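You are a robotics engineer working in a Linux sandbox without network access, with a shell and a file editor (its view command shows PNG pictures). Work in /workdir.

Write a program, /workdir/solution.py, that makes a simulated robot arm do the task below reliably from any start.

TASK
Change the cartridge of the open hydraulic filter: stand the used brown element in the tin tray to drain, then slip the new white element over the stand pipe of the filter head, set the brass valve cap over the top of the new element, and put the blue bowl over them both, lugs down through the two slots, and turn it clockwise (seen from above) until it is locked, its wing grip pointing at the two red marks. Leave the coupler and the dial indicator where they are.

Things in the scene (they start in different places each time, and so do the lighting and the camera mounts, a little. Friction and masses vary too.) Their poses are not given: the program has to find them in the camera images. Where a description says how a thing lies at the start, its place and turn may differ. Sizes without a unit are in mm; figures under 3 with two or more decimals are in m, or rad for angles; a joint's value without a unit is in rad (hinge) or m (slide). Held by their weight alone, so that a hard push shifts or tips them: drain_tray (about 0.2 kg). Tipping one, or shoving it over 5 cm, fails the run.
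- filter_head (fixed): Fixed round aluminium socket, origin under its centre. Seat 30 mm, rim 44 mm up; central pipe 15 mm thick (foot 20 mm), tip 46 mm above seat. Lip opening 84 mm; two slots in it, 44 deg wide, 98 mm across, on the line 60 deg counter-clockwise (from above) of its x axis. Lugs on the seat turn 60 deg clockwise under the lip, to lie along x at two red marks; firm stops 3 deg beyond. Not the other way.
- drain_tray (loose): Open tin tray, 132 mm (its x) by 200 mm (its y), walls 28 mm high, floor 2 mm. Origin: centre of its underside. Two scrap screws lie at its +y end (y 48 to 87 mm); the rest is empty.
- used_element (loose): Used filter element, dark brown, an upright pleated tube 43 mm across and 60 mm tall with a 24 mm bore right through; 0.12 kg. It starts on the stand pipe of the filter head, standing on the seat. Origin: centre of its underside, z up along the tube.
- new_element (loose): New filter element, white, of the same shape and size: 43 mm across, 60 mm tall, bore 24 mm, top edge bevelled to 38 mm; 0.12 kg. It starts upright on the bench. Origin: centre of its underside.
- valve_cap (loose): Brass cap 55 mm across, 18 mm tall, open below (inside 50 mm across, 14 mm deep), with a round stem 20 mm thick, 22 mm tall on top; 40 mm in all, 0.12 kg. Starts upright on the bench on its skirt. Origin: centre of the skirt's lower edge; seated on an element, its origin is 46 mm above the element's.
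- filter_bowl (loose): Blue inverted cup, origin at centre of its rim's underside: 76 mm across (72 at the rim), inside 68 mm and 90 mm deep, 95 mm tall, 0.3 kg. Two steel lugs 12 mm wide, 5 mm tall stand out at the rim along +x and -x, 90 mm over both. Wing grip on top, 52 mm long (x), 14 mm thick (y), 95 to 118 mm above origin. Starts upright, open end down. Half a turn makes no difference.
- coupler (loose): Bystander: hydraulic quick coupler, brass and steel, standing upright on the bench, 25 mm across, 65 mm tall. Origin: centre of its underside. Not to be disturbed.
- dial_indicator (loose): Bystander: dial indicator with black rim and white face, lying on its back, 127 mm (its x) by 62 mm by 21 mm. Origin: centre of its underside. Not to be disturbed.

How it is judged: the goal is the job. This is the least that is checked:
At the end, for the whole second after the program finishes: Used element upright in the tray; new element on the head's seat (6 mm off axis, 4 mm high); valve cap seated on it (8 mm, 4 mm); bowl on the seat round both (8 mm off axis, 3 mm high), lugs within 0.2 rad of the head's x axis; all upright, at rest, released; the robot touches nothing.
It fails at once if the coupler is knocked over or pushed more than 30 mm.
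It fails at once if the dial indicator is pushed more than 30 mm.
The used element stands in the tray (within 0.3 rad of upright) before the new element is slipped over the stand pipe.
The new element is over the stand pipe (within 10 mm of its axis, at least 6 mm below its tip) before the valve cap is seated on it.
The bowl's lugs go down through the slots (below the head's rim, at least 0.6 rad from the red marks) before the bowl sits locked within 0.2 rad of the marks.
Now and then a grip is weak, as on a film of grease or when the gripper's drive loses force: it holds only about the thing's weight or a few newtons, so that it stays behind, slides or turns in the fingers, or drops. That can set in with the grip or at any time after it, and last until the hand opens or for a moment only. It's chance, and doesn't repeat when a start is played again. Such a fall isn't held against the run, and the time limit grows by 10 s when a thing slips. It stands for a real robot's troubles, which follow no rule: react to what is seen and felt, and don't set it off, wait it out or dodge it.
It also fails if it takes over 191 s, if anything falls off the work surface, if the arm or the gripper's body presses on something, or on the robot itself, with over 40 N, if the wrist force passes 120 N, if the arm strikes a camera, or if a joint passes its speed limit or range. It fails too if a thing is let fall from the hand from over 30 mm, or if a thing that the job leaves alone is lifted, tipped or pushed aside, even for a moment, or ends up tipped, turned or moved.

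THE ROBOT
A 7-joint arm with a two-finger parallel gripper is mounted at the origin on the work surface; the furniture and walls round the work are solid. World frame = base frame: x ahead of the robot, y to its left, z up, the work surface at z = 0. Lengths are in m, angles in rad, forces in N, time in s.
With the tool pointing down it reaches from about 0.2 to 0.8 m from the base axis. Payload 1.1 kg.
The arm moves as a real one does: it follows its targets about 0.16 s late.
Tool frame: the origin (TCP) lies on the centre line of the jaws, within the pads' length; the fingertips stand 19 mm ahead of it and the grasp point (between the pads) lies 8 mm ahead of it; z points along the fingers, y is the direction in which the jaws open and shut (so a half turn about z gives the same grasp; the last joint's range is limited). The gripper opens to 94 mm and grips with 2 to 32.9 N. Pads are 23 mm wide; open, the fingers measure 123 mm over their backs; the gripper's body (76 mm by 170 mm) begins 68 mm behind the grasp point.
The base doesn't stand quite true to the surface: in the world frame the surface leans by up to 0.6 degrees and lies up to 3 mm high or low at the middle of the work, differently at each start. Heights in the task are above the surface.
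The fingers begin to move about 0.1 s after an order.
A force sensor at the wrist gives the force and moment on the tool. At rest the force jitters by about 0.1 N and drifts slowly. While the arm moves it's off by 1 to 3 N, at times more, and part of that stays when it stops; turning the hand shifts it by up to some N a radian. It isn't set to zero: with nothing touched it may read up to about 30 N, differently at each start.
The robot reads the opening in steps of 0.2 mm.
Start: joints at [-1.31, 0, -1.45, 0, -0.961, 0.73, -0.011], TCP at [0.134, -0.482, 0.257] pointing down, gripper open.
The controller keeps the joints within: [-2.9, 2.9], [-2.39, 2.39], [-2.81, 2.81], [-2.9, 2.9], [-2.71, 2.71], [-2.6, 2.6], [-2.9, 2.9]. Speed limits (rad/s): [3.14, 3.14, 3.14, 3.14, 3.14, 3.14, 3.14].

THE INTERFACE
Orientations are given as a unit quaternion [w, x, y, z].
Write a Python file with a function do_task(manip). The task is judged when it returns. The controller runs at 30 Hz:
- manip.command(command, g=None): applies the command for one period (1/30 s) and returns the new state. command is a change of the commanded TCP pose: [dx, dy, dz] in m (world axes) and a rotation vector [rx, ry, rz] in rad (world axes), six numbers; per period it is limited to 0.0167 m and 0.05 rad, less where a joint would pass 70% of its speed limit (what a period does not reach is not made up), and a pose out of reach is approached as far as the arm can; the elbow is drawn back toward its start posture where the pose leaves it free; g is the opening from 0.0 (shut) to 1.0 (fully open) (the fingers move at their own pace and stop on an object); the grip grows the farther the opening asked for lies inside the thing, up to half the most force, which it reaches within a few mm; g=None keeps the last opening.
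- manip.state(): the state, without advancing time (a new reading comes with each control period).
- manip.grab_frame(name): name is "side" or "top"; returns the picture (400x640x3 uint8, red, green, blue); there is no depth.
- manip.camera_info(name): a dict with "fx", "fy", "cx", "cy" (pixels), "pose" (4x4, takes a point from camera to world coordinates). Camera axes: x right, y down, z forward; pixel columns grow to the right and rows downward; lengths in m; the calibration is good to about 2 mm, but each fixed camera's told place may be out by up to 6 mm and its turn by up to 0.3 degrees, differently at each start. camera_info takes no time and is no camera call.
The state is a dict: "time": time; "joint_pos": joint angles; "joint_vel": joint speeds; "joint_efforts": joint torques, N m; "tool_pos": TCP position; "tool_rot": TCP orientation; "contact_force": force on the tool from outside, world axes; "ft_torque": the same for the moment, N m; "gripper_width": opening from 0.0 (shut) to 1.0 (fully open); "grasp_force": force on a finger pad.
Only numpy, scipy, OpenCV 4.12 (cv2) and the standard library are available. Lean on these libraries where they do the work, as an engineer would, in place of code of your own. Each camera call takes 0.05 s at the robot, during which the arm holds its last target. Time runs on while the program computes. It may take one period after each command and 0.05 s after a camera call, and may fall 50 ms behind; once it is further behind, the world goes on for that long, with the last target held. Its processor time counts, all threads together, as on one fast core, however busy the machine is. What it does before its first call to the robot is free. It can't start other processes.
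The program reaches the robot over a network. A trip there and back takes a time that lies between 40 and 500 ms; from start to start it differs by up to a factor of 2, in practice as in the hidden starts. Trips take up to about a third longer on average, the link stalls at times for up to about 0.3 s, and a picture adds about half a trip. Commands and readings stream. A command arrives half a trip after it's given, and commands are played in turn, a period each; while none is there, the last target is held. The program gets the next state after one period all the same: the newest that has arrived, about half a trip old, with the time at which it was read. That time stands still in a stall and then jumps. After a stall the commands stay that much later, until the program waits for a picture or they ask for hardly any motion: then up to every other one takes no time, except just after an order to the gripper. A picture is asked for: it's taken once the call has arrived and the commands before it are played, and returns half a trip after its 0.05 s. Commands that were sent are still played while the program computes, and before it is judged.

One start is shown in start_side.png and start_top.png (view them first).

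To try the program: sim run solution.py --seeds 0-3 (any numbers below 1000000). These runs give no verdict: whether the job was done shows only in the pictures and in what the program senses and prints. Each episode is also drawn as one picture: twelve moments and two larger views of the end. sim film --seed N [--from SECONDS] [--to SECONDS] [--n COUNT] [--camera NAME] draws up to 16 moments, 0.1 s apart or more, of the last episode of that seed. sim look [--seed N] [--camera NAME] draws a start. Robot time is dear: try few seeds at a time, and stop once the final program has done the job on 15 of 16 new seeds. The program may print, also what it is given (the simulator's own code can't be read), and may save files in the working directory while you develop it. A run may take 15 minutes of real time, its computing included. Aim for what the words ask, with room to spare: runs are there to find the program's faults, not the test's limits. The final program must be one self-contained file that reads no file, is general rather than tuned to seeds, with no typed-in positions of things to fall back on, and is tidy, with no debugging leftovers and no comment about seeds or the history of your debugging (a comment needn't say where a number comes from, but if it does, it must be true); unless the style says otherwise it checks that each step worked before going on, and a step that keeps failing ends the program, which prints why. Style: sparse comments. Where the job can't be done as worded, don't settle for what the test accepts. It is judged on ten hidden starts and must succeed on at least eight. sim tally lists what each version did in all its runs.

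View /workdir/start_side.png

View /workdir/start_top.png

```bash
cd /workdir; ls -la; sim --help; sim run --help; sim film --help; sim look --help; nproc; python3 -c "import scipy,cv2,sys;print(scipy.__version__,cv2.__version__,sys.version)"
```

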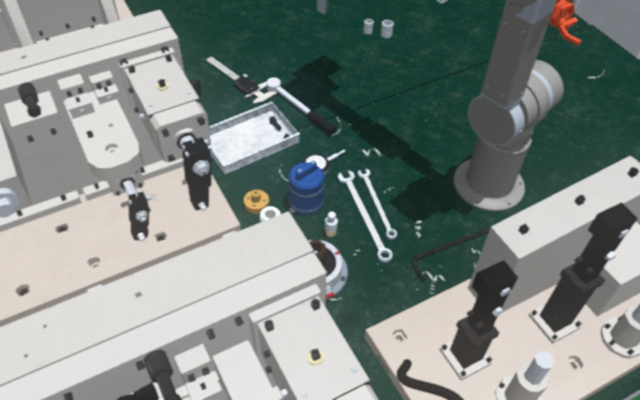

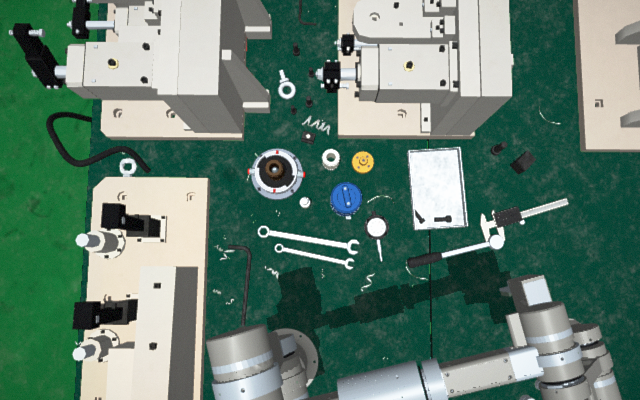

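```text
total 828
drwxr-xr-x  3 agent agent   4096 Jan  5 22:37 .
drwxr-xr-x 23 root  root    4096 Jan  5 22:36 ..
drwxr-xr-x  2 agent agent   4096 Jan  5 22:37 pics
-rw-r--r--  1 agent agent 393071 Jan  1  1970 start_side.png
-rw-r--r--  1 agent agent 439105 Jan  1  1970 start_top.png
usage: sim [-h] {run,look,film,tally} ...

positional arguments:
  {run,look,film,tally}

options:
  -h, --help            show this help message and exit
usage: sim run [-h] [--seeds SEEDS] [--film] program

positional arguments:
  program

options:
  -h, --help     show this help message and exit
  --seeds SEEDS
  --film
usage: sim film [-h] [--seed SEED] [--from START] [--to STOP] [--n N]
                [--camera CAMERA]

options:
  -h, --help       show this help message and exit
  --seed SEED
  --from START
  --to STOP
  --n N
  --camera CAMERA
usage: sim look [-h] [--seed SEED] [--camera CAMERA]

options:
  -h, --help       show this help message and exit
  --seed SEED
  --camera CAMERA
4
1.16.1 4.12.0 3.13.15 (main, Aug  5 2026, 12:25:43) [GCC 15.3.0]
```

```bash
cd /workdir; mkdir -p data; cat > grab.py <<'E'
import numpy as np, pickle, time, os
def do_task(m):
    d={'state':m.state()}
    for c in ('top','side'):
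        d[c+'_info']=m.camera_info(c)
        d[c]=[m.grab_frame(c) for _ in range(3)]
    print(d['state'], m.state()['time']); print(d['top_info'],d['side_info'])
    key='%.5f'%d['top_info']['pose'][0][3]
    print('KEY',key)
    pickle.dump(d,open('data/s_%s.pkl'%key,'wb'))
E
time sim run grab.py --seeds 0-7; ls data pics; sim tally
```

```text
seed 0: ran (3.88 s)
  peaks (forces smoothed over 0.04 s; joint_speed as a share of its limit): {'wrist_N': 0.02, 'joint_speed': 0.0}
  printed:
    {'time': 0.0, 'joint_pos': array([-1.30950948e+00,  9.70537827e-04, -1.45150985e+00,  9.77272059e-05,
           -9.61324041e-01,  7.29579554e-01, -1.04793746e-02]), 'joint_vel': array([-0.00071819, -0.00032809, -0.00088565,  0.00012586,  0.00098782,
            0.00137747,  0.00029379]), 'joint_efforts': array([-3.90184581e-02, -1.55951154e+01,  1.58090774e+01, -4.53369904e-01,
            1.37538582e+00, -1.83925980e-02,  7.13962496e-03]), 'tool_pos': array([ 0.1341666 , -0.48124014,  0.25668496]), 'tool_rot': array([-6.77825025e-04,  6.04795405e-01,  7.96380382e-01,  5.87471294e-04]), 'contact_force': array([ 2.46466796,  4.5972188 , -7.69141863]), 'ft_torque': array([ 0.15148513, -0.16177665, -0.05173093]), 'grasp_force': 0.0, 'gripper_width': 0.9995743775271334} 2.45
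    {'fx': 546.5717574524825, 'fy': 546.5717574524825, 'cx': 324.47723297519326, 'cy': 197.5991785612484, 'pose': array([[ 0.00265915, -0.99397741,  0.10955293,  0.25110592],
           [-0.99998963, -0.00223796,  0.00396745, -0.09983214],
           [-0.00369838, -0.10956235, -0.99397305,  1.36104697],
           [ 0.        ,  0.        ,  0.        ,  1.        ]])} {'fx': 627.6972164253334, 'fy': 627.6972164253334, 'cx': 313.8825258130893, 'cy': 199.5124864172123, 'pose': array([[-0.87783635,  0.3718821 , -0.30183943,  0.77311397],
           [ 0.4789471 ,  0.67681617, -0.55904343,  0.61421741],
           [-0.00360844, -0.63531376, -0.77224569,  1.07570678],
           [ 0.        ,  0.        ,  0.        ,  1.        ]])}
    KEY 0.25111
seed 1: ran (3.78 s)
  peaks (forces smoothed over 0.04 s; joint_speed as a share of its limit): {'wrist_N': 0.02, 'joint_speed': 0.0}
  printed:
    {'time': 0.0, 'joint_pos': array([-1.30950339e+00,  9.85271983e-04, -1.45152878e+00,  7.85141794e-05,
           -9.61319160e-01,  7.29611825e-01, -1.05052857e-02]), 'joint_vel': array([-7.40784858e-04,  5.07894706e-05,  8.46169408e-04,  1.24225615e-03,
           -3.97711285e-04, -9.88556375e-04,  3.07524581e-04]), 'joint_efforts': array([ 1.21724175e-01, -1.56686558e+01,  1.58084513e+01, -4.14096900e-01,
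            1.37055156e+00, -9.54823478e-03,  6.91961692e-03]), 'tool_pos': array([ 0.1341591 , -0.48122842,  0.25666866]), 'tool_rot': array([-7.07785096e-04,  6.04783556e-01,  7.96389347e-01,  5.98660917e-04]), 'contact_force': array([ 0.64595859, -4.48239038, -1.98602706]), 'ft_torque': array([-0.04945775, -0.01774117, -0.00811013]), 'grasp_force': 0.0, 'gripper_width': 0.9995743775271334} 2.35
    {'fx': 546.5717574524825, 'fy': 546.5717574524825, 'cx': 324.47723297519326, 'cy': 197.5991785612484, 'pose': array([[-0.01920703, -0.99684866,  0.07696651,  0.26185976],
           [-0.99979939,  0.01871236, -0.00714323, -0.1022058 ],
           [ 0.00568049, -0.07708827, -0.99700809,  1.35471549],
           [ 0.        ,  0.        ,  0.        ,  1.        ]])} {'fx': 627.6972164253334, 'fy': 627.6972164253334, 'cx': 313.8825258130893, 'cy': 199.5124864172123, 'pose': array([[-0.8723597 ,  0.37550232, -0.31302805,  0.79954291],
           [ 0.48886224,  0.67203849, -0.55621756,  0.62578343],
           [ 0.00150591, -0.63824938, -0.7698282 ,  1.08831709],
           [ 0.        ,  0.        ,  0.        ,  1.        ]])}
    KEY 0.26186
seed 2: ran (3.66 s)
  peaks (forces smoothed over 0.04 s; joint_speed as a share of its limit): {'wrist_N': 0.03, 'joint_speed': 0.0}
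  printed:
    {'time': 0.0, 'joint_pos': array([-1.30947665e+00,  9.82595239e-04, -1.45150821e+00,  9.82378696e-05,
           -9.61333858e-01,  7.29625711e-01, -1.04969662e-02]), 'joint_vel': array([ 4.11764824e-04,  1.55301934e-04,  5.54787998e-04, -6.54467415e-04,
           -1.11111150e-04, -5.87572976e-04, -7.81302205e-05]), 'joint_efforts': array([-7.67717959e-02, -2.02385847e+01,  2.05543914e+01, -4.60563363e-01,
            1.37900426e+00, -1.91218546e-02, -1.17478866e-03]), 'tool_pos': array([ 0.13417847, -0.48122028,  0.25667898]), 'tool_rot': array([-7.03898566e-04,  6.04775284e-01,  7.96395624e-01,  6.08018651e-04]), 'contact_force': array([-0.18552737, -1.62607595, -6.62710775]), 'ft_torque': array([-0.00198393,  0.10750323, -0.02889536]), 'grasp_force': 0.0, 'gripper_width': 0.9995743775271334} 2.25
    {'fx': 546.5717574524825, 'fy': 546.5717574524825, 'cx': 324.47723297519326, 'cy': 197.5991785612484, 'pose': array([[-0.02929318, -0.99370174,  0.10816078,  0.23448648],
           [-0.99948707,  0.0305198 ,  0.00970248, -0.12006207],
           [-0.01294242, -0.10782109, -0.99408607,  1.38176258],
           [ 0.        ,  0.        ,  0.        ,  1.        ]])} {'fx': 627.6972164253334, 'fy': 627.6972164253334, 'cx': 313.8825258130893, 'cy': 199.5124864172123, 'pose': array([[-0.86731976,  0.39813497, -0.29873897,  0.79367164],
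           [ 0.49760535,  0.67900023, -0.53976625,  0.61257088],
           [-0.01205599, -0.61680404, -0.78702441,  1.09250209],
           [ 0.        ,  0.        ,  0.        ,  1.        ]])}
    KEY 0.23449
seed 3: ran (4.27 s)
  peaks (forces smoothed over 0.04 s; joint_speed as a share of its limit): {'wrist_N': 0.02, 'joint_speed': 0.0}
  printed:
    {'time': 0.0, 'joint_pos': array([-1.30948526e+00,  9.84432571e-04, -1.45153388e+00,  1.01346275e-04,
           -9.61301396e-01,  7.29604219e-01, -1.04927522e-02]), 'joint_vel': array([ 3.98532624e-05,  4.04986839e-04,  1.96067865e-04, -3.48946829e-04,
           -8.13303065e-05,  1.53866255e-04, -3.42023167e-06]), 'joint_efforts': array([-1.61232622e-01, -2.03981960e+01,  1.57991827e+01, -4.89946955e-01,
            1.36154877e+00, -5.37093451e-03,  8.70166762e-03]), 'tool_pos': array([ 0.13417799, -0.4812306 ,  0.25666785]), 'tool_rot': array([-6.92506376e-04,  6.04780254e-01,  7.96391866e-01,  6.01133593e-04]), 'contact_force': array([2.20023289, 0.06143337, 0.34274694]), 'ft_torque': array([-0.00082553, -0.03413867, -0.02758259]), 'grasp_force': 0.0, 'gripper_width': 0.9995743775271334} 2.8167
    {'fx': 546.5717574524825, 'fy': 546.5717574524825, 'cx': 324.47723297519326, 'cy': 197.5991785612484, 'pose': array([[-0.01242042, -0.99463765,  0.10267264,  0.23851224],
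           [-0.99990013,  0.01304685,  0.00543191, -0.11485875],
           [-0.00674233, -0.10259492, -0.99470037,  1.37382013],
           [ 0.        ,  0.        ,  0.        ,  1.        ]])} {'fx': 627.6972164253334, 'fy': 627.6972164253334, 'cx': 313.8825258130893, 'cy': 199.5124864172123, 'pose': array([[-0.89026221,  0.35696551, -0.28285831,  0.7617652 ],
           [ 0.45540292,  0.70646014, -0.54177693,  0.61455079],
           [ 0.00643244, -0.61113803, -0.79149791,  1.08757059],
           [ 0.        ,  0.        ,  0.        ,  1.        ]])}
    KEY 0.23851
seed 4: ran (3.08 s)
  peaks (forces smoothed over 0.04 s; joint_speed as a share of its limit): {'wrist_N': 0.01, 'joint_speed': 0.0}
  printed:
    {'time': 0.0, 'joint_pos': array([-1.30949913e+00,  9.87035149e-04, -1.45152448e+00,  1.00849864e-04,
           -9.61316021e-01,  7.29603133e-01, -1.05213750e-02]), 'joint_vel': array([-0.00050777, -0.00046858,  0.00055105,  0.0002696 , -0.00065686,
           -0.00032214, -0.00015366]), 'joint_efforts': array([ 9.63035912e-02, -2.04174191e+01,  1.57964240e+01, -4.28550384e-01,
            1.35751368e+00,  4.21682665e-03, -3.14013190e-03]), 'tool_pos': array([ 0.13417059, -0.48123049,  0.25667006]), 'tool_rot': array([-6.95306134e-04,  6.04774400e-01,  7.96396307e-01,  6.03019132e-04]), 'contact_force': array([-5.5555873 , -0.52859092, -1.64373272]), 'ft_torque': array([ 0.01342408,  0.17116774, -0.02647145]), 'grasp_force': 0.0, 'gripper_width': 0.9995743775271334} 1.7
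    {'fx': 546.5717574524825, 'fy': 546.5717574524825, 'cx': 324.47723297519326, 'cy': 197.5991785612484, 'pose': array([[-0.03277457, -0.99384184,  0.10585006,  0.26077795],
           [-0.99943748,  0.03183605, -0.01054452, -0.10235559],
           [ 0.00710974, -0.10613611, -0.99432619,  1.3541091 ],
           [ 0.        ,  0.        ,  0.        ,  1.        ]])} {'fx': 627.6972164253334, 'fy': 627.6972164253334, 'cx': 313.8825258130893, 'cy': 199.5124864172123, 'pose': array([[-0.9011237 ,  0.31943006, -0.29315614,  0.78595082],
           [ 0.43289594,  0.70035706, -0.56753951,  0.62838443],
           [ 0.02402479, -0.6383294 , -0.76938832,  1.09216454],
           [ 0.        ,  0.        ,  0.        ,  1.        ]])}
    KEY 0.26078
seed 5: ran (3.39 s)
  peaks (forces smoothed over 0.04 s; joint_speed as a share of its limit): {'wrist_N': 0.02, 'joint_speed': 0.0}
  printed:
    {'time': 0.0, 'joint_pos': array([-1.30948931e+00,  9.67190036e-04, -1.45152570e+00,  7.53226146e-05,
           -9.61314639e-01,  7.29592016e-01, -1.05255416e-02]), 'joint_vel': array([-0.00041568, -0.00075164,  0.00042377,  0.00011211,  0.000532  ,
           -0.00056009, -0.00045311]), 'joint_efforts': array([-5.33413258e-02, -2.01894372e+01,  1.58113471e+01, -4.66381192e-01,
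            1.38055312e+00, -2.09800883e-02,  1.03139834e-02]), 'tool_pos': array([ 0.13416681, -0.48123469,  0.25667961]), 'tool_rot': array([-6.90783283e-04,  6.04770048e-01,  7.96399631e-01,  5.83463480e-04]), 'contact_force': array([ 0.99380782, -5.38607751, -1.07418198]), 'ft_torque': array([-0.29817286, -0.0850732 ,  0.17828516]), 'grasp_force': 0.0, 'gripper_width': 0.9995743775271334} 1.9917
    {'fx': 546.5717574524825, 'fy': 546.5717574524825, 'cx': 324.47723297519326, 'cy': 197.5991785612484, 'pose': array([[-0.01979917, -0.99289495,  0.1173355 ,  0.2275133 ],
           [-0.99978048,  0.02046653,  0.00448539, -0.11641403],
           [-0.00685497, -0.11722093, -0.9930822 ,  1.37955287],
           [ 0.        ,  0.        ,  0.        ,  1.        ]])} {'fx': 627.6972164253334, 'fy': 627.6972164253334, 'cx': 313.8825258130893, 'cy': 199.5124864172123, 'pose': array([[-0.85077623,  0.4166512 , -0.3202836 ,  0.80166629],
           [ 0.52546932,  0.66532313, -0.53030852,  0.60570499],
           [-0.00786159, -0.61947309, -0.78497853,  1.08337338],
           [ 0.        ,  0.        ,  0.        ,  1.        ]])}
    KEY 0.22751
seed 6: ran (3.13 s)
  peaks (forces smoothed over 0.04 s; joint_speed as a share of its limit): {'wrist_N': 0.01, 'joint_speed': 0.0}
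  printed:
    {'time': 0.0, 'joint_pos': array([-1.30951610e+00,  9.68308100e-04, -1.45151635e+00,  8.43389566e-05,
           -9.61338237e-01,  7.29621574e-01, -1.05021697e-02]), 'joint_vel': array([-0.00024143, -0.00068118,  0.00071474,  0.00035697, -0.00128463,
           -0.00027224, -0.00019133]), 'joint_efforts': array([ 9.71806538e-02, -2.03049272e+01,  2.05613731e+01, -4.27304371e-01,
            1.36288104e+00, -1.09787872e-02,  1.56510985e-03]), 'tool_pos': array([ 0.13415359, -0.48122389,  0.25668177]), 'tool_rot': array([-7.05781983e-04,  6.04789582e-01,  7.96384770e-01,  6.00772169e-04]), 'contact_force': array([-2.34198747,  6.16214245,  0.67439443]), 'ft_torque': array([0.18035483, 0.04989255, 0.1728762 ]), 'grasp_force': 0.0, 'gripper_width': 0.9995743775271334} 1.75
    {'fx': 546.5717574524825, 'fy': 546.5717574524825, 'cx': 324.47723297519326, 'cy': 197.5991785612484, 'pose': array([[ 0.0237857 , -0.99506743,  0.09630707,  0.2448948 ],
           [-0.99970859, -0.02327776,  0.00639433, -0.12568534],
           [-0.00412098, -0.0964311 , -0.99533113,  1.38470881],
           [ 0.        ,  0.        ,  0.        ,  1.        ]])} {'fx': 627.6972164253334, 'fy': 627.6972164253334, 'cx': 313.8825258130893, 'cy': 199.5124864172123, 'pose': array([[-0.87278164,  0.3827155 , -0.30295389,  0.78357541],
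           [ 0.48807784,  0.69149961, -0.53254888,  0.61323077],
           [ 0.00567778, -0.61266396, -0.79032312,  1.09412535],
           [ 0.        ,  0.        ,  0.        ,  1.        ]])}
    KEY 0.24489
seed 7: ran (3.06 s)
  peaks (forces smoothed over 0.04 s; joint_speed as a share of its limit): {'wrist_N': 0.02, 'joint_speed': 0.0}
  printed:
    {'time': 0.0, 'joint_pos': array([-1.30950195e+00,  9.82777681e-04, -1.45153003e+00,  7.31978191e-05,
           -9.61316785e-01,  7.29595115e-01, -1.05033945e-02]), 'joint_vel': array([ 1.48297014e-04, -1.36826858e-05,  6.51736622e-04, -3.63563555e-04,
           -4.46874897e-04, -4.48154949e-04, -4.01128460e-05]), 'joint_efforts': array([-1.11192606e-01, -2.02332537e+01,  1.57973778e+01, -4.61988073e-01,
            1.37636320e+00, -2.52604908e-02,  7.77383387e-03]), 'tool_pos': array([ 0.13415918, -0.4812337 ,  0.2566695 ]), 'tool_rot': array([-7.01371068e-04,  6.04783993e-01,  7.96389026e-01,  5.90340082e-04]), 'contact_force': array([ 1.30381752, -4.31944132,  0.46166039]), 'ft_torque': array([-0.10505688, -0.0185035 ,  0.05515649]), 'grasp_force': 0.0, 'gripper_width': 0.9995743775271334} 1.675
    {'fx': 546.5717574524825, 'fy': 546.5717574524825, 'cx': 324.47723297519326, 'cy': 197.5991785612484, 'pose': array([[-0.01584387, -0.9951863 ,  0.09671199,  0.24563564],
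           [-0.99971722,  0.01405172, -0.01918389, -0.10499251],
           [ 0.01773258, -0.09698859, -0.99512751,  1.35136007],
           [ 0.        ,  0.        ,  0.        ,  1.        ]])} {'fx': 627.6972164253334, 'fy': 627.6972164253334, 'cx': 313.8825258130893, 'cy': 199.5124864172123, 'pose': array([[-0.88484292,  0.35638211, -0.30007466,  0.76972329],
           [ 0.4656969 ,  0.69509822, -0.54769049,  0.59250533],
           [ 0.01339427, -0.62436389, -0.78101878,  1.0722634 ],
           [ 0.        ,  0.        ,  0.        ,  1.        ]])}
    KEY 0.24564
8 run
data:
s_0.22751.pkl
s_0.23449.pkl
s_0.23851.pkl
s_0.24489.pkl
s_0.24564.pkl
s_0.25111.pkl
s_0.26078.pkl
s_0.26186.pkl

pics:
version 1, grab.py: 8 runs, on seeds 0-7; peak wrist force 0 N, highest fall 0 mm, largest shift of a thing to be left alone 0 mm
The program as it stands hasn't run.

real	0m24.219s
user	0m0.022s
sys	0m0.011s
```

```bash
cd /workdir; cat > view.py <<'E'
import pickle,cv2,numpy as np,glob,os
fs=sorted(glob.glob('data/s_*.pkl'),key=os.path.getmtime)
D=[pickle.load(open(f,'rb')) for f in fs]
def sheet(ims,n):
    while len(ims)%n: ims.append(ims[0]*0)
    return np.vstack([np.hstack(ims[i:i+n]) for i in range(0,len(ims),n)])
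def save(n,im): cv2.imwrite(n,np.clip(im,0,255).astype(np.uint8)[...,::-1])
if __name__=='__main__':
    save('a.png',sheet([cv2.resize(d['top'][0][100:300,200:520],None,fx=2.5,fy=2.5,interpolation=cv2.INTER_CUBIC) for d in D],2))
    save('b.png',sheet([cv2.resize(d['side'][0][80:320,150:450],None,fx=2.2,fy=2.2,interpolation=cv2.INTER_CUBIC) for d in D],3))
    save('c.png',cv2.resize(D[0]['top'][0][125:265,235:480],None,fx=7,fy=7,interpolation=cv2.INTER_CUBIC))
    print(np.std(D[0]['top'][0].astype(float)-D[0]['top'][1]))
E
python3 view.py
```

View /workdir/a.png

View /workdir/b.png

View /workdir/c.png

```text
3.3427781967223966
```

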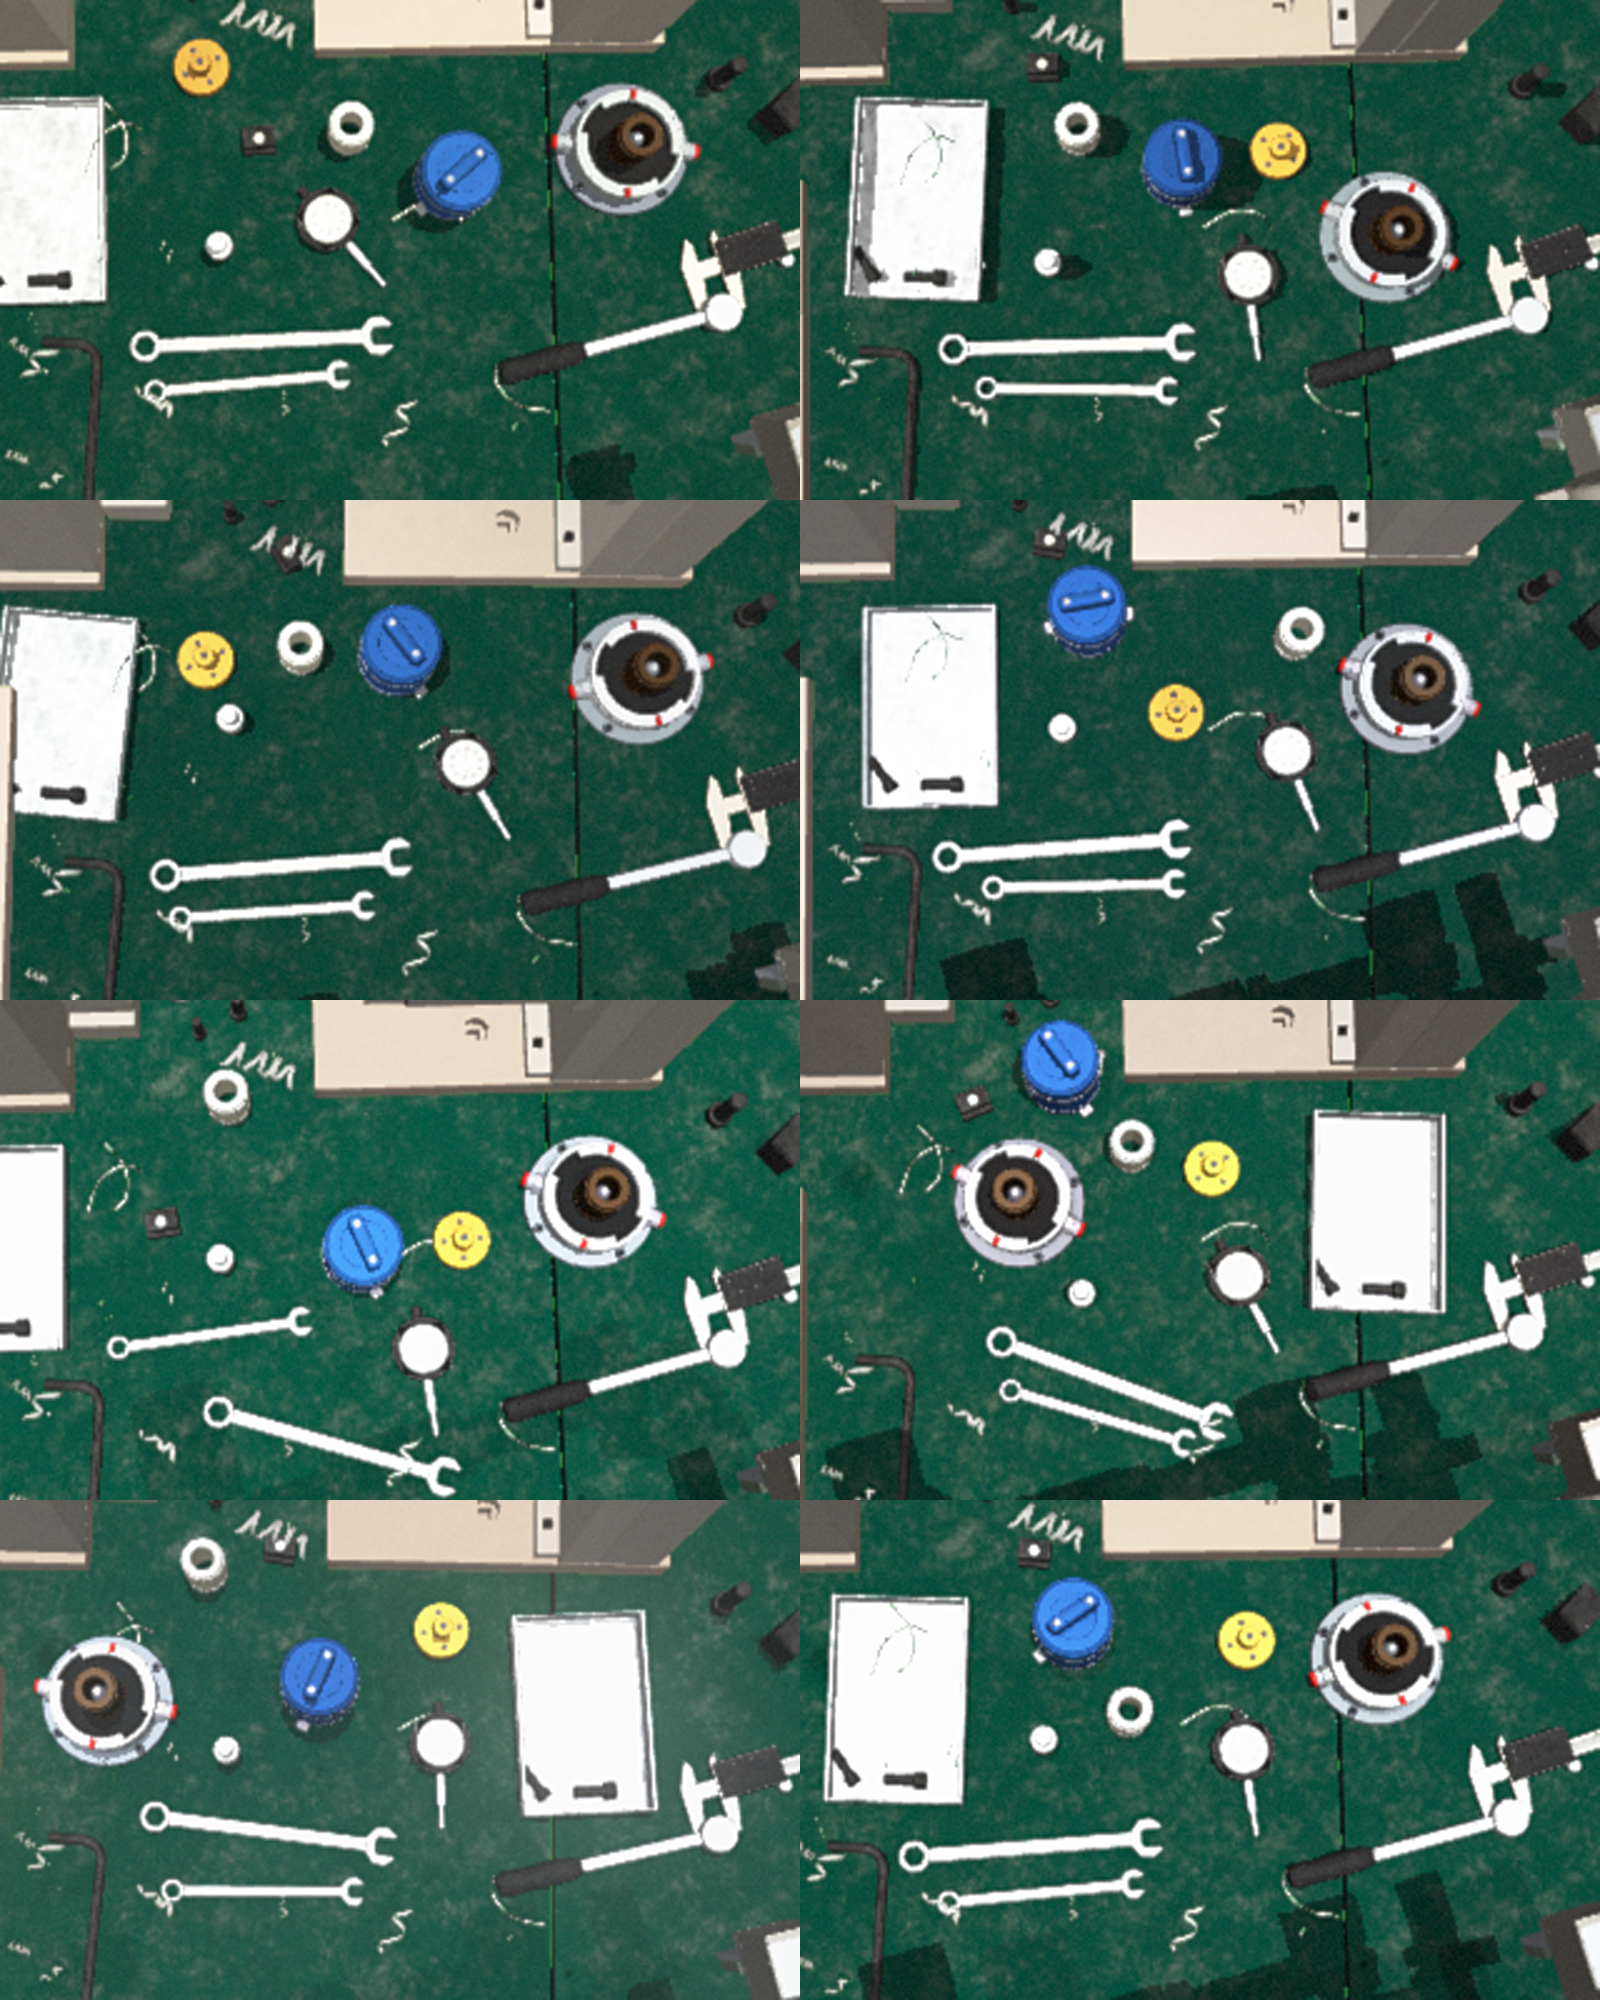

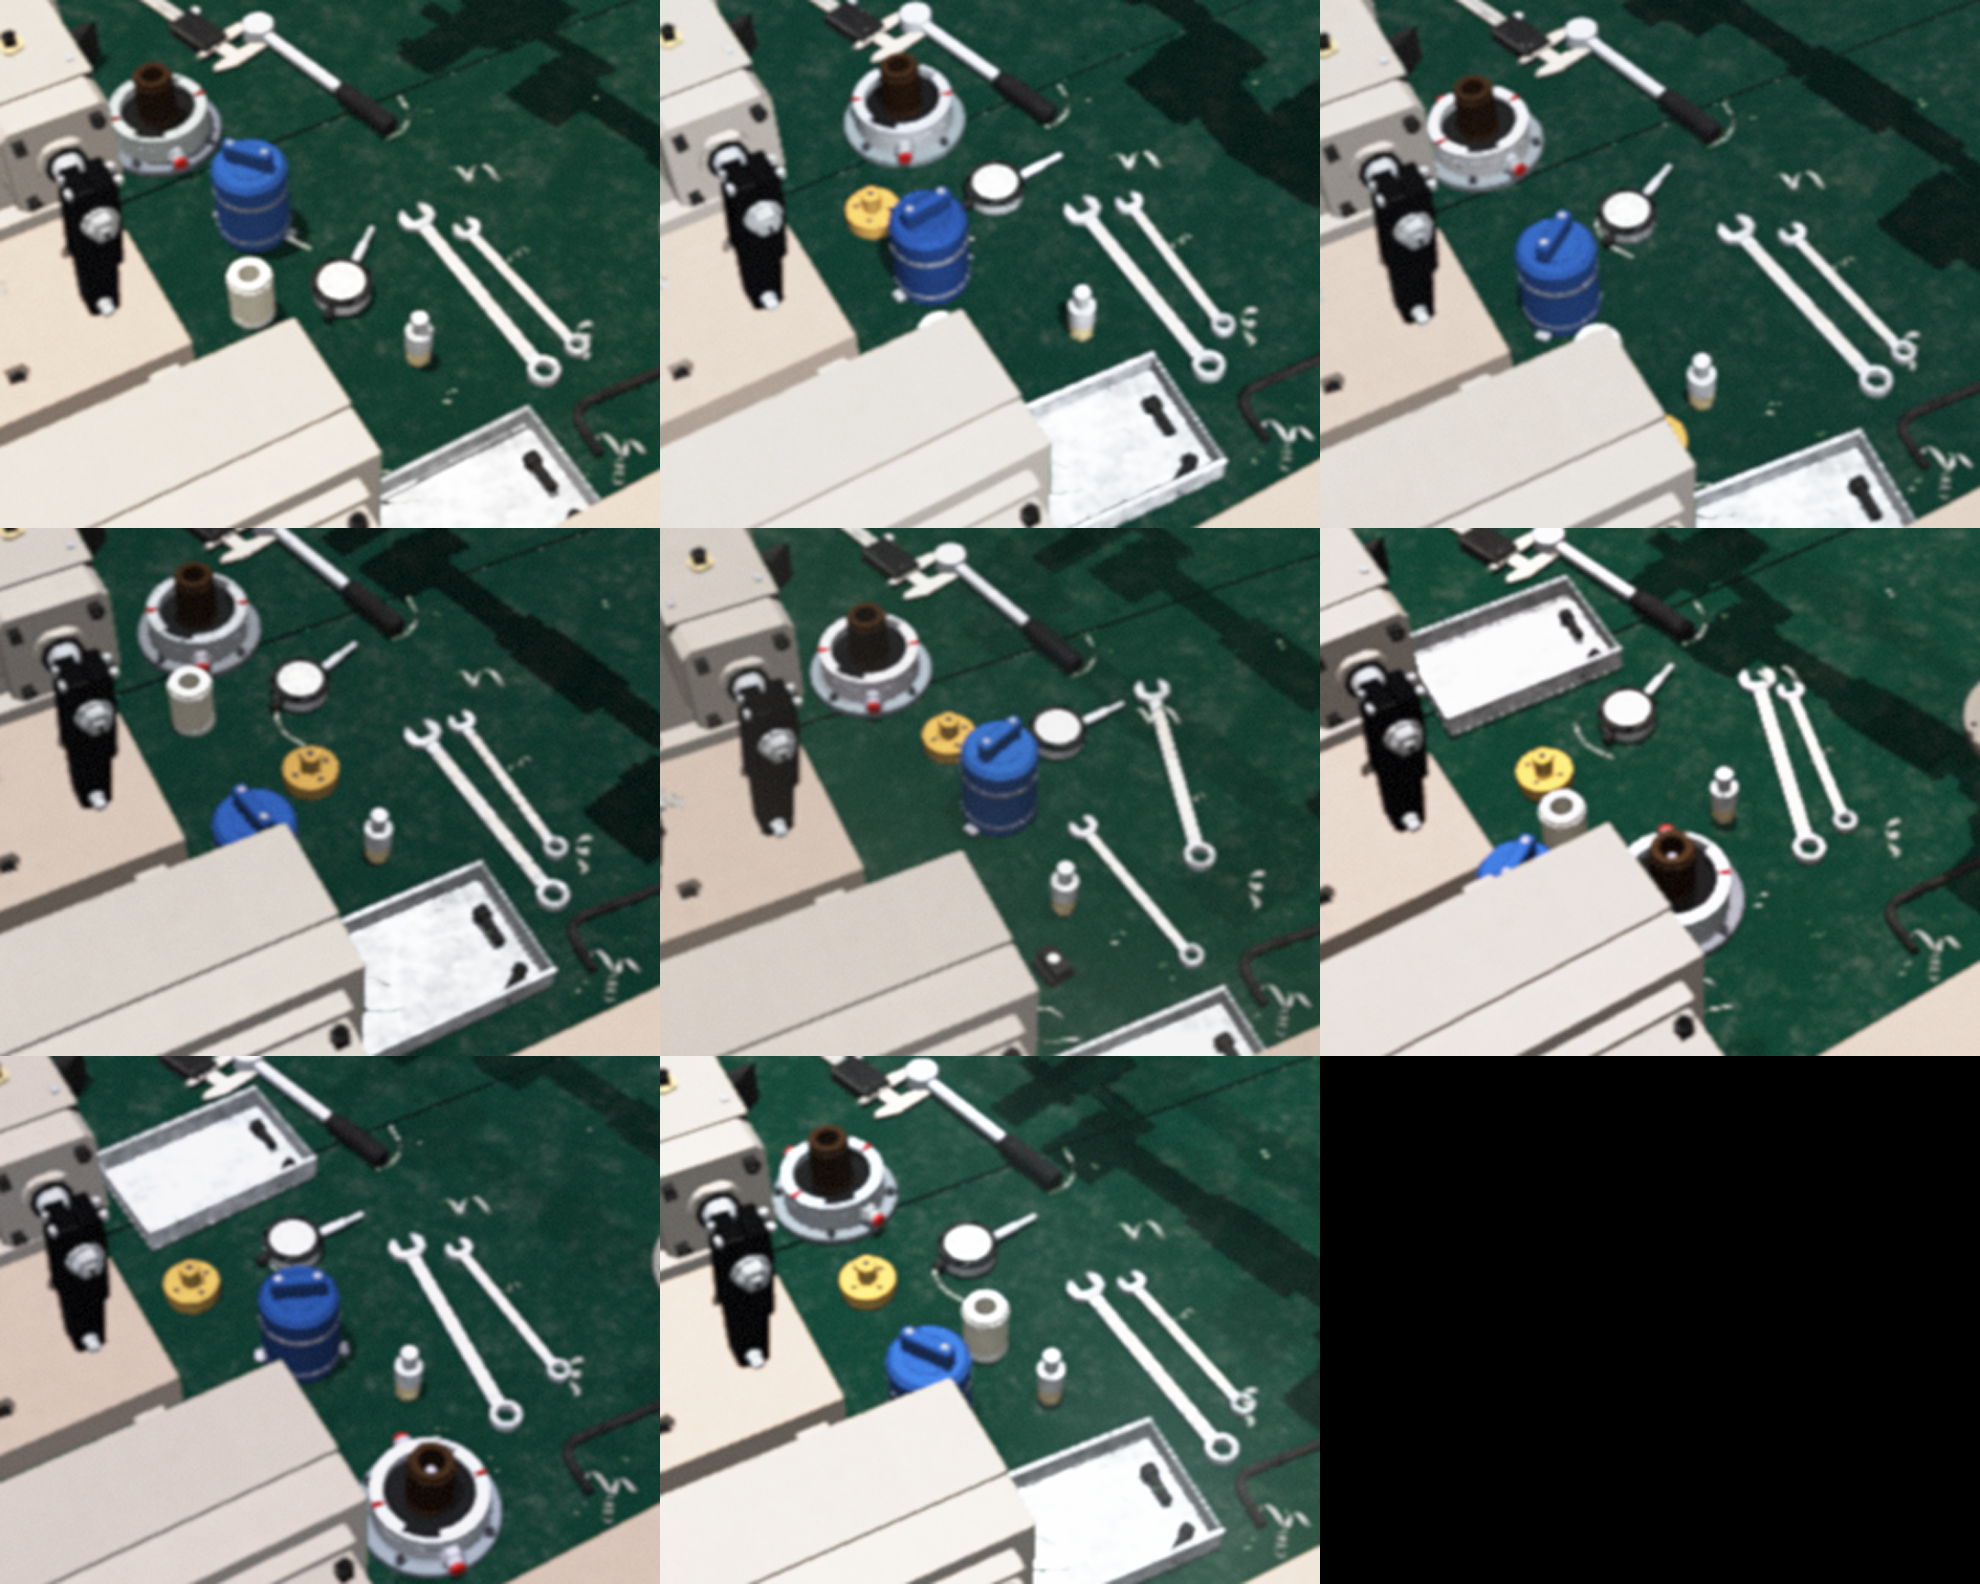

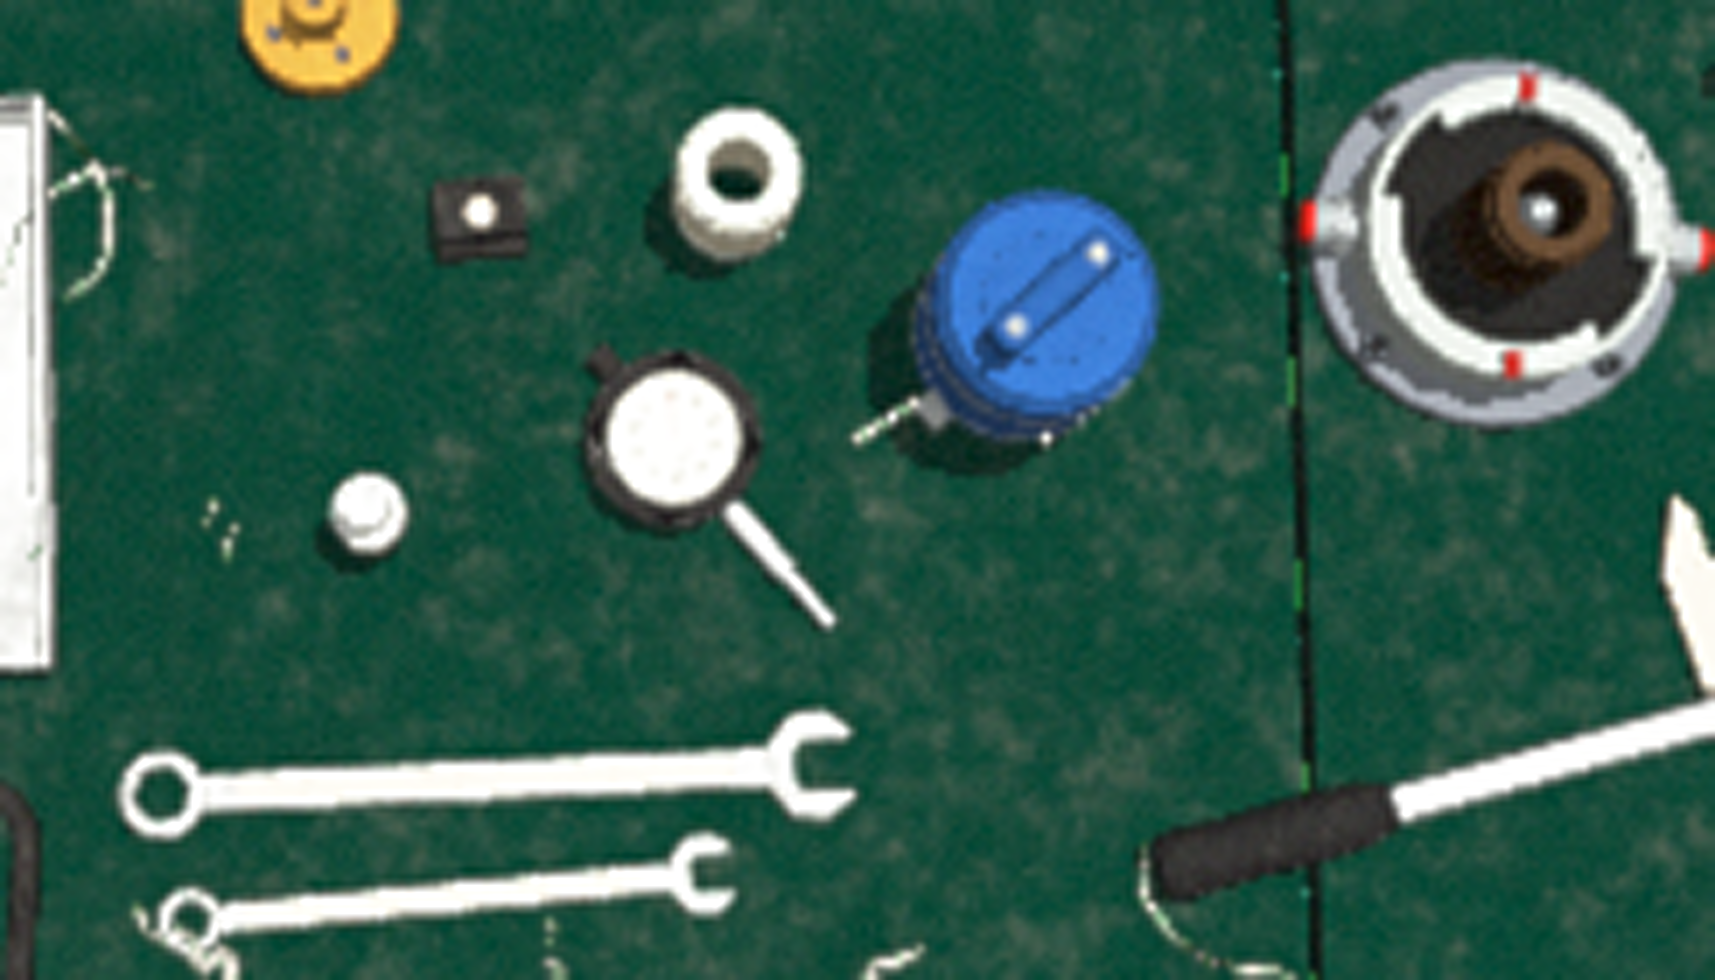

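```bash
cd /workdir; sim look --seed 5; sim look --seed 5 --camera foo; ls pics; python3 -c "
from view import *
d=D[5]
save('a.png',np.vstack([cv2.resize(np.mean(d[c],0),None,fx=3,fy=3,interpolation=cv2.INTER_CUBIC) for c in ('top','side')]))"
```

View /workdir/a.png

```text
picture: /workdir/pics/look_1.png
look_1.png
refused: cameras: side, top
```

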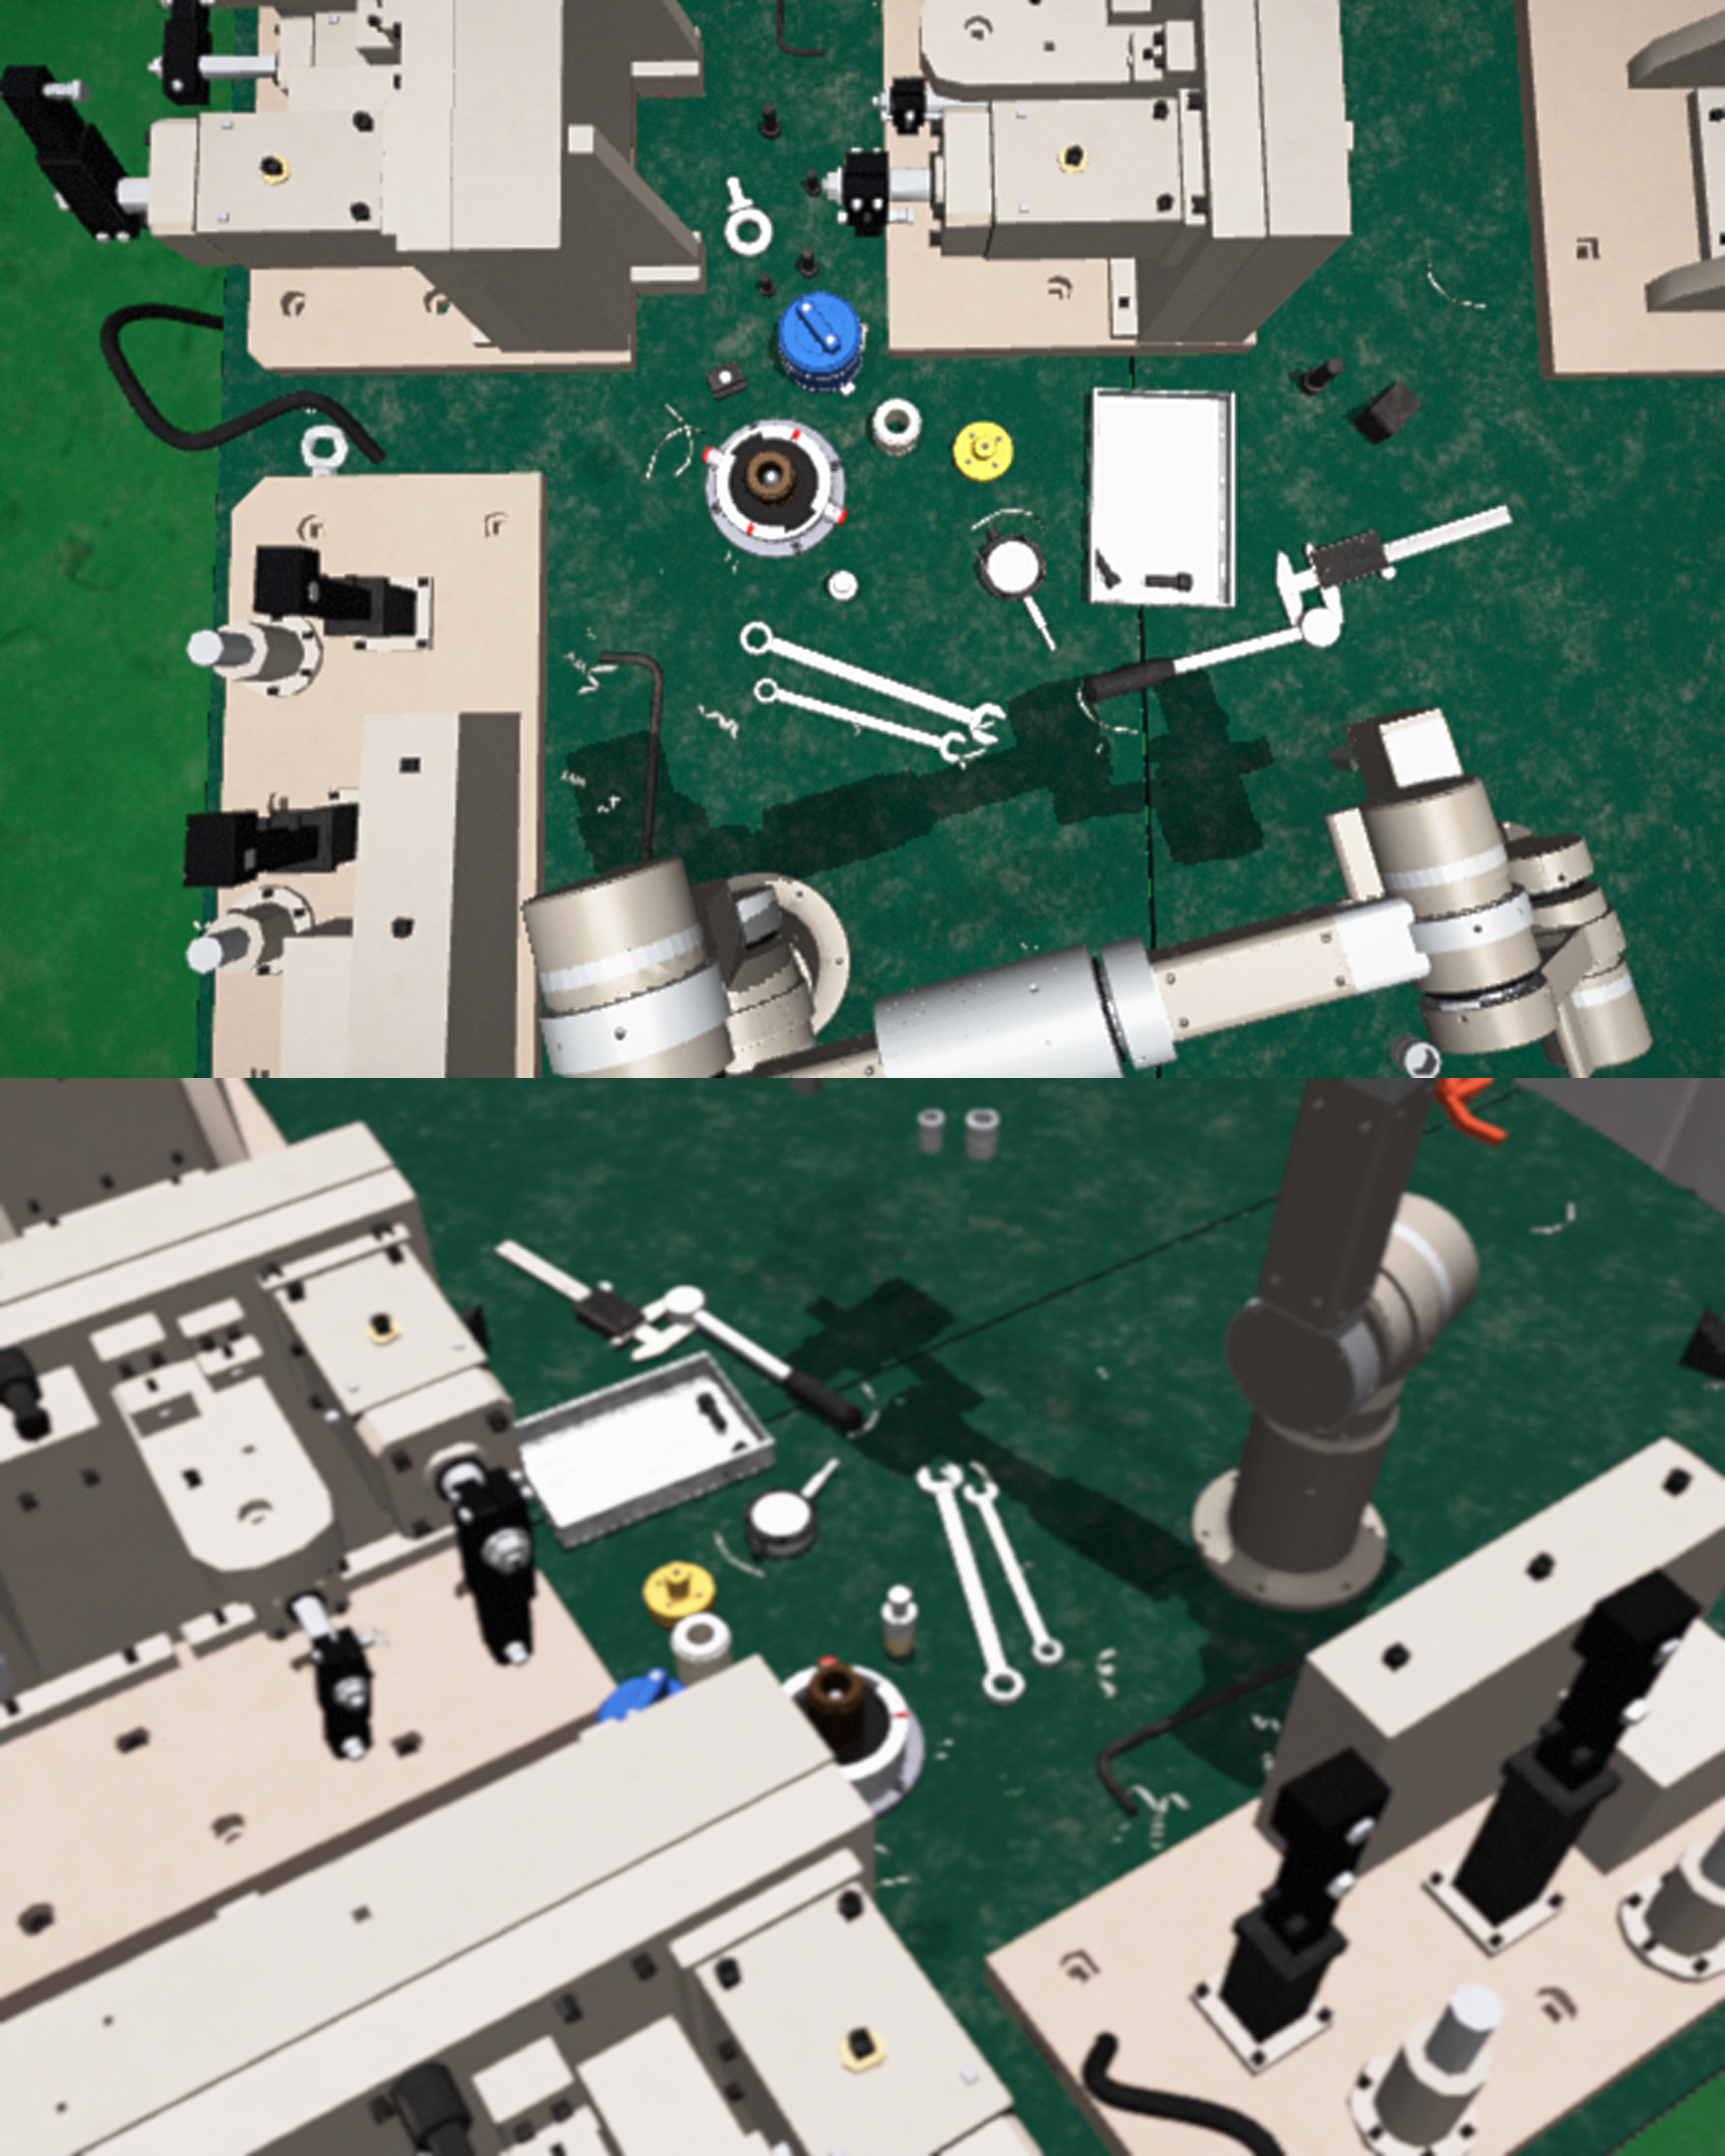

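```bash
cd /workdir; cat > tri.py <<'E'
from view import *
d=D[5]; k=1725/640
def ray(c,u,v):
    i=d[c+'_info'];P=i['pose'];r=P[:3,:3]@[(u-i['cx'])/i['fx'],(v-i['cy'])/i['fy'],1];return P[:3,3],r/np.linalg.norm(r)
def tri(a,b):
    o1,r1=ray('top',a[0]/k,a[1]/k);o2,r2=ray('side',b[0]/k,(b[1]-1078)/k)
    t=np.linalg.lstsq(np.c_[r1,-r2],o2-o1,rcond=None)[0]
    return (o1+t[0]*r1).round(3),np.linalg.norm(o1+t[0]*r1-o2-t[1]*r2).round(4)
def pl(a,z):
    o,r=ray('top',a[0]/k,a[1]/k);return (o+r*(z-o[2])/r[2]).round(3)
print('R bolt',tri((1073,157),(382,1327)))
print('R top corner',tri((1350,233),(362,1124)),tri((1215,237),(412,1195)))
print('R cyl corner',tri((945,225),(512,1400)))
print('R clamp',tri((828,185),(510,1550)),tri((865,205),(500,1480)))
print('L top corner',tri((558,247),(757,1657)),tri((398,250),(872,1815)))
print('L bolt',tri((274,168),(862,2047)))
print('near block',tri((458,714),(1308,1657)),'plate',tri((541,474),(988,1957)))
print('coupler',tri((843,583),(899,1595)),'cap',tri((985,446),(678,1580)))
print('plates',pl((890,350),.03),pl((1255,345),.03),pl((632,368),.03),pl((700,280),.05))
print('bowl',pl((820,332),.095))
E
python3 tri.py
```

View /workdir/pics/look_1.png

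```text
R bolt (array([ 0.626, -0.263,  0.335]), np.float64(0.0018))
R top corner (array([ 0.56 , -0.458,  0.349]), np.float64(0.0012)) (array([ 0.559, -0.361,  0.348]), np.float64(0.0038))
R cyl corner (array([ 0.58 , -0.168,  0.325]), np.float64(0.0006))
R clamp (array([ 0.625, -0.081,  0.291]), np.float64(0.003)) (array([ 0.601, -0.109,  0.312]), np.float64(0.0155))
L top corner (array([0.56 , 0.112, 0.354]), np.float64(0.0003)) (array([0.561, 0.227, 0.353]), np.float64(0.0012))
L bolt (array([0.629, 0.324, 0.34 ]), np.float64(0.0028))
near block (array([0.228, 0.213, 0.235]), np.float64(0.0005)) plate (array([0.448, 0.198, 0.031]), np.float64(0.002))
coupler (array([ 0.338, -0.081,  0.06 ]), np.float64(0.0)) cap (array([ 0.467, -0.215,  0.024]), np.float64(0.0016))
plates [ 0.559 -0.128  0.03 ] [ 0.556 -0.469  0.03 ] [0.547 0.114 0.03 ] [0.624 0.047 0.05 ]
bowl [ 0.561 -0.065  0.095]
```

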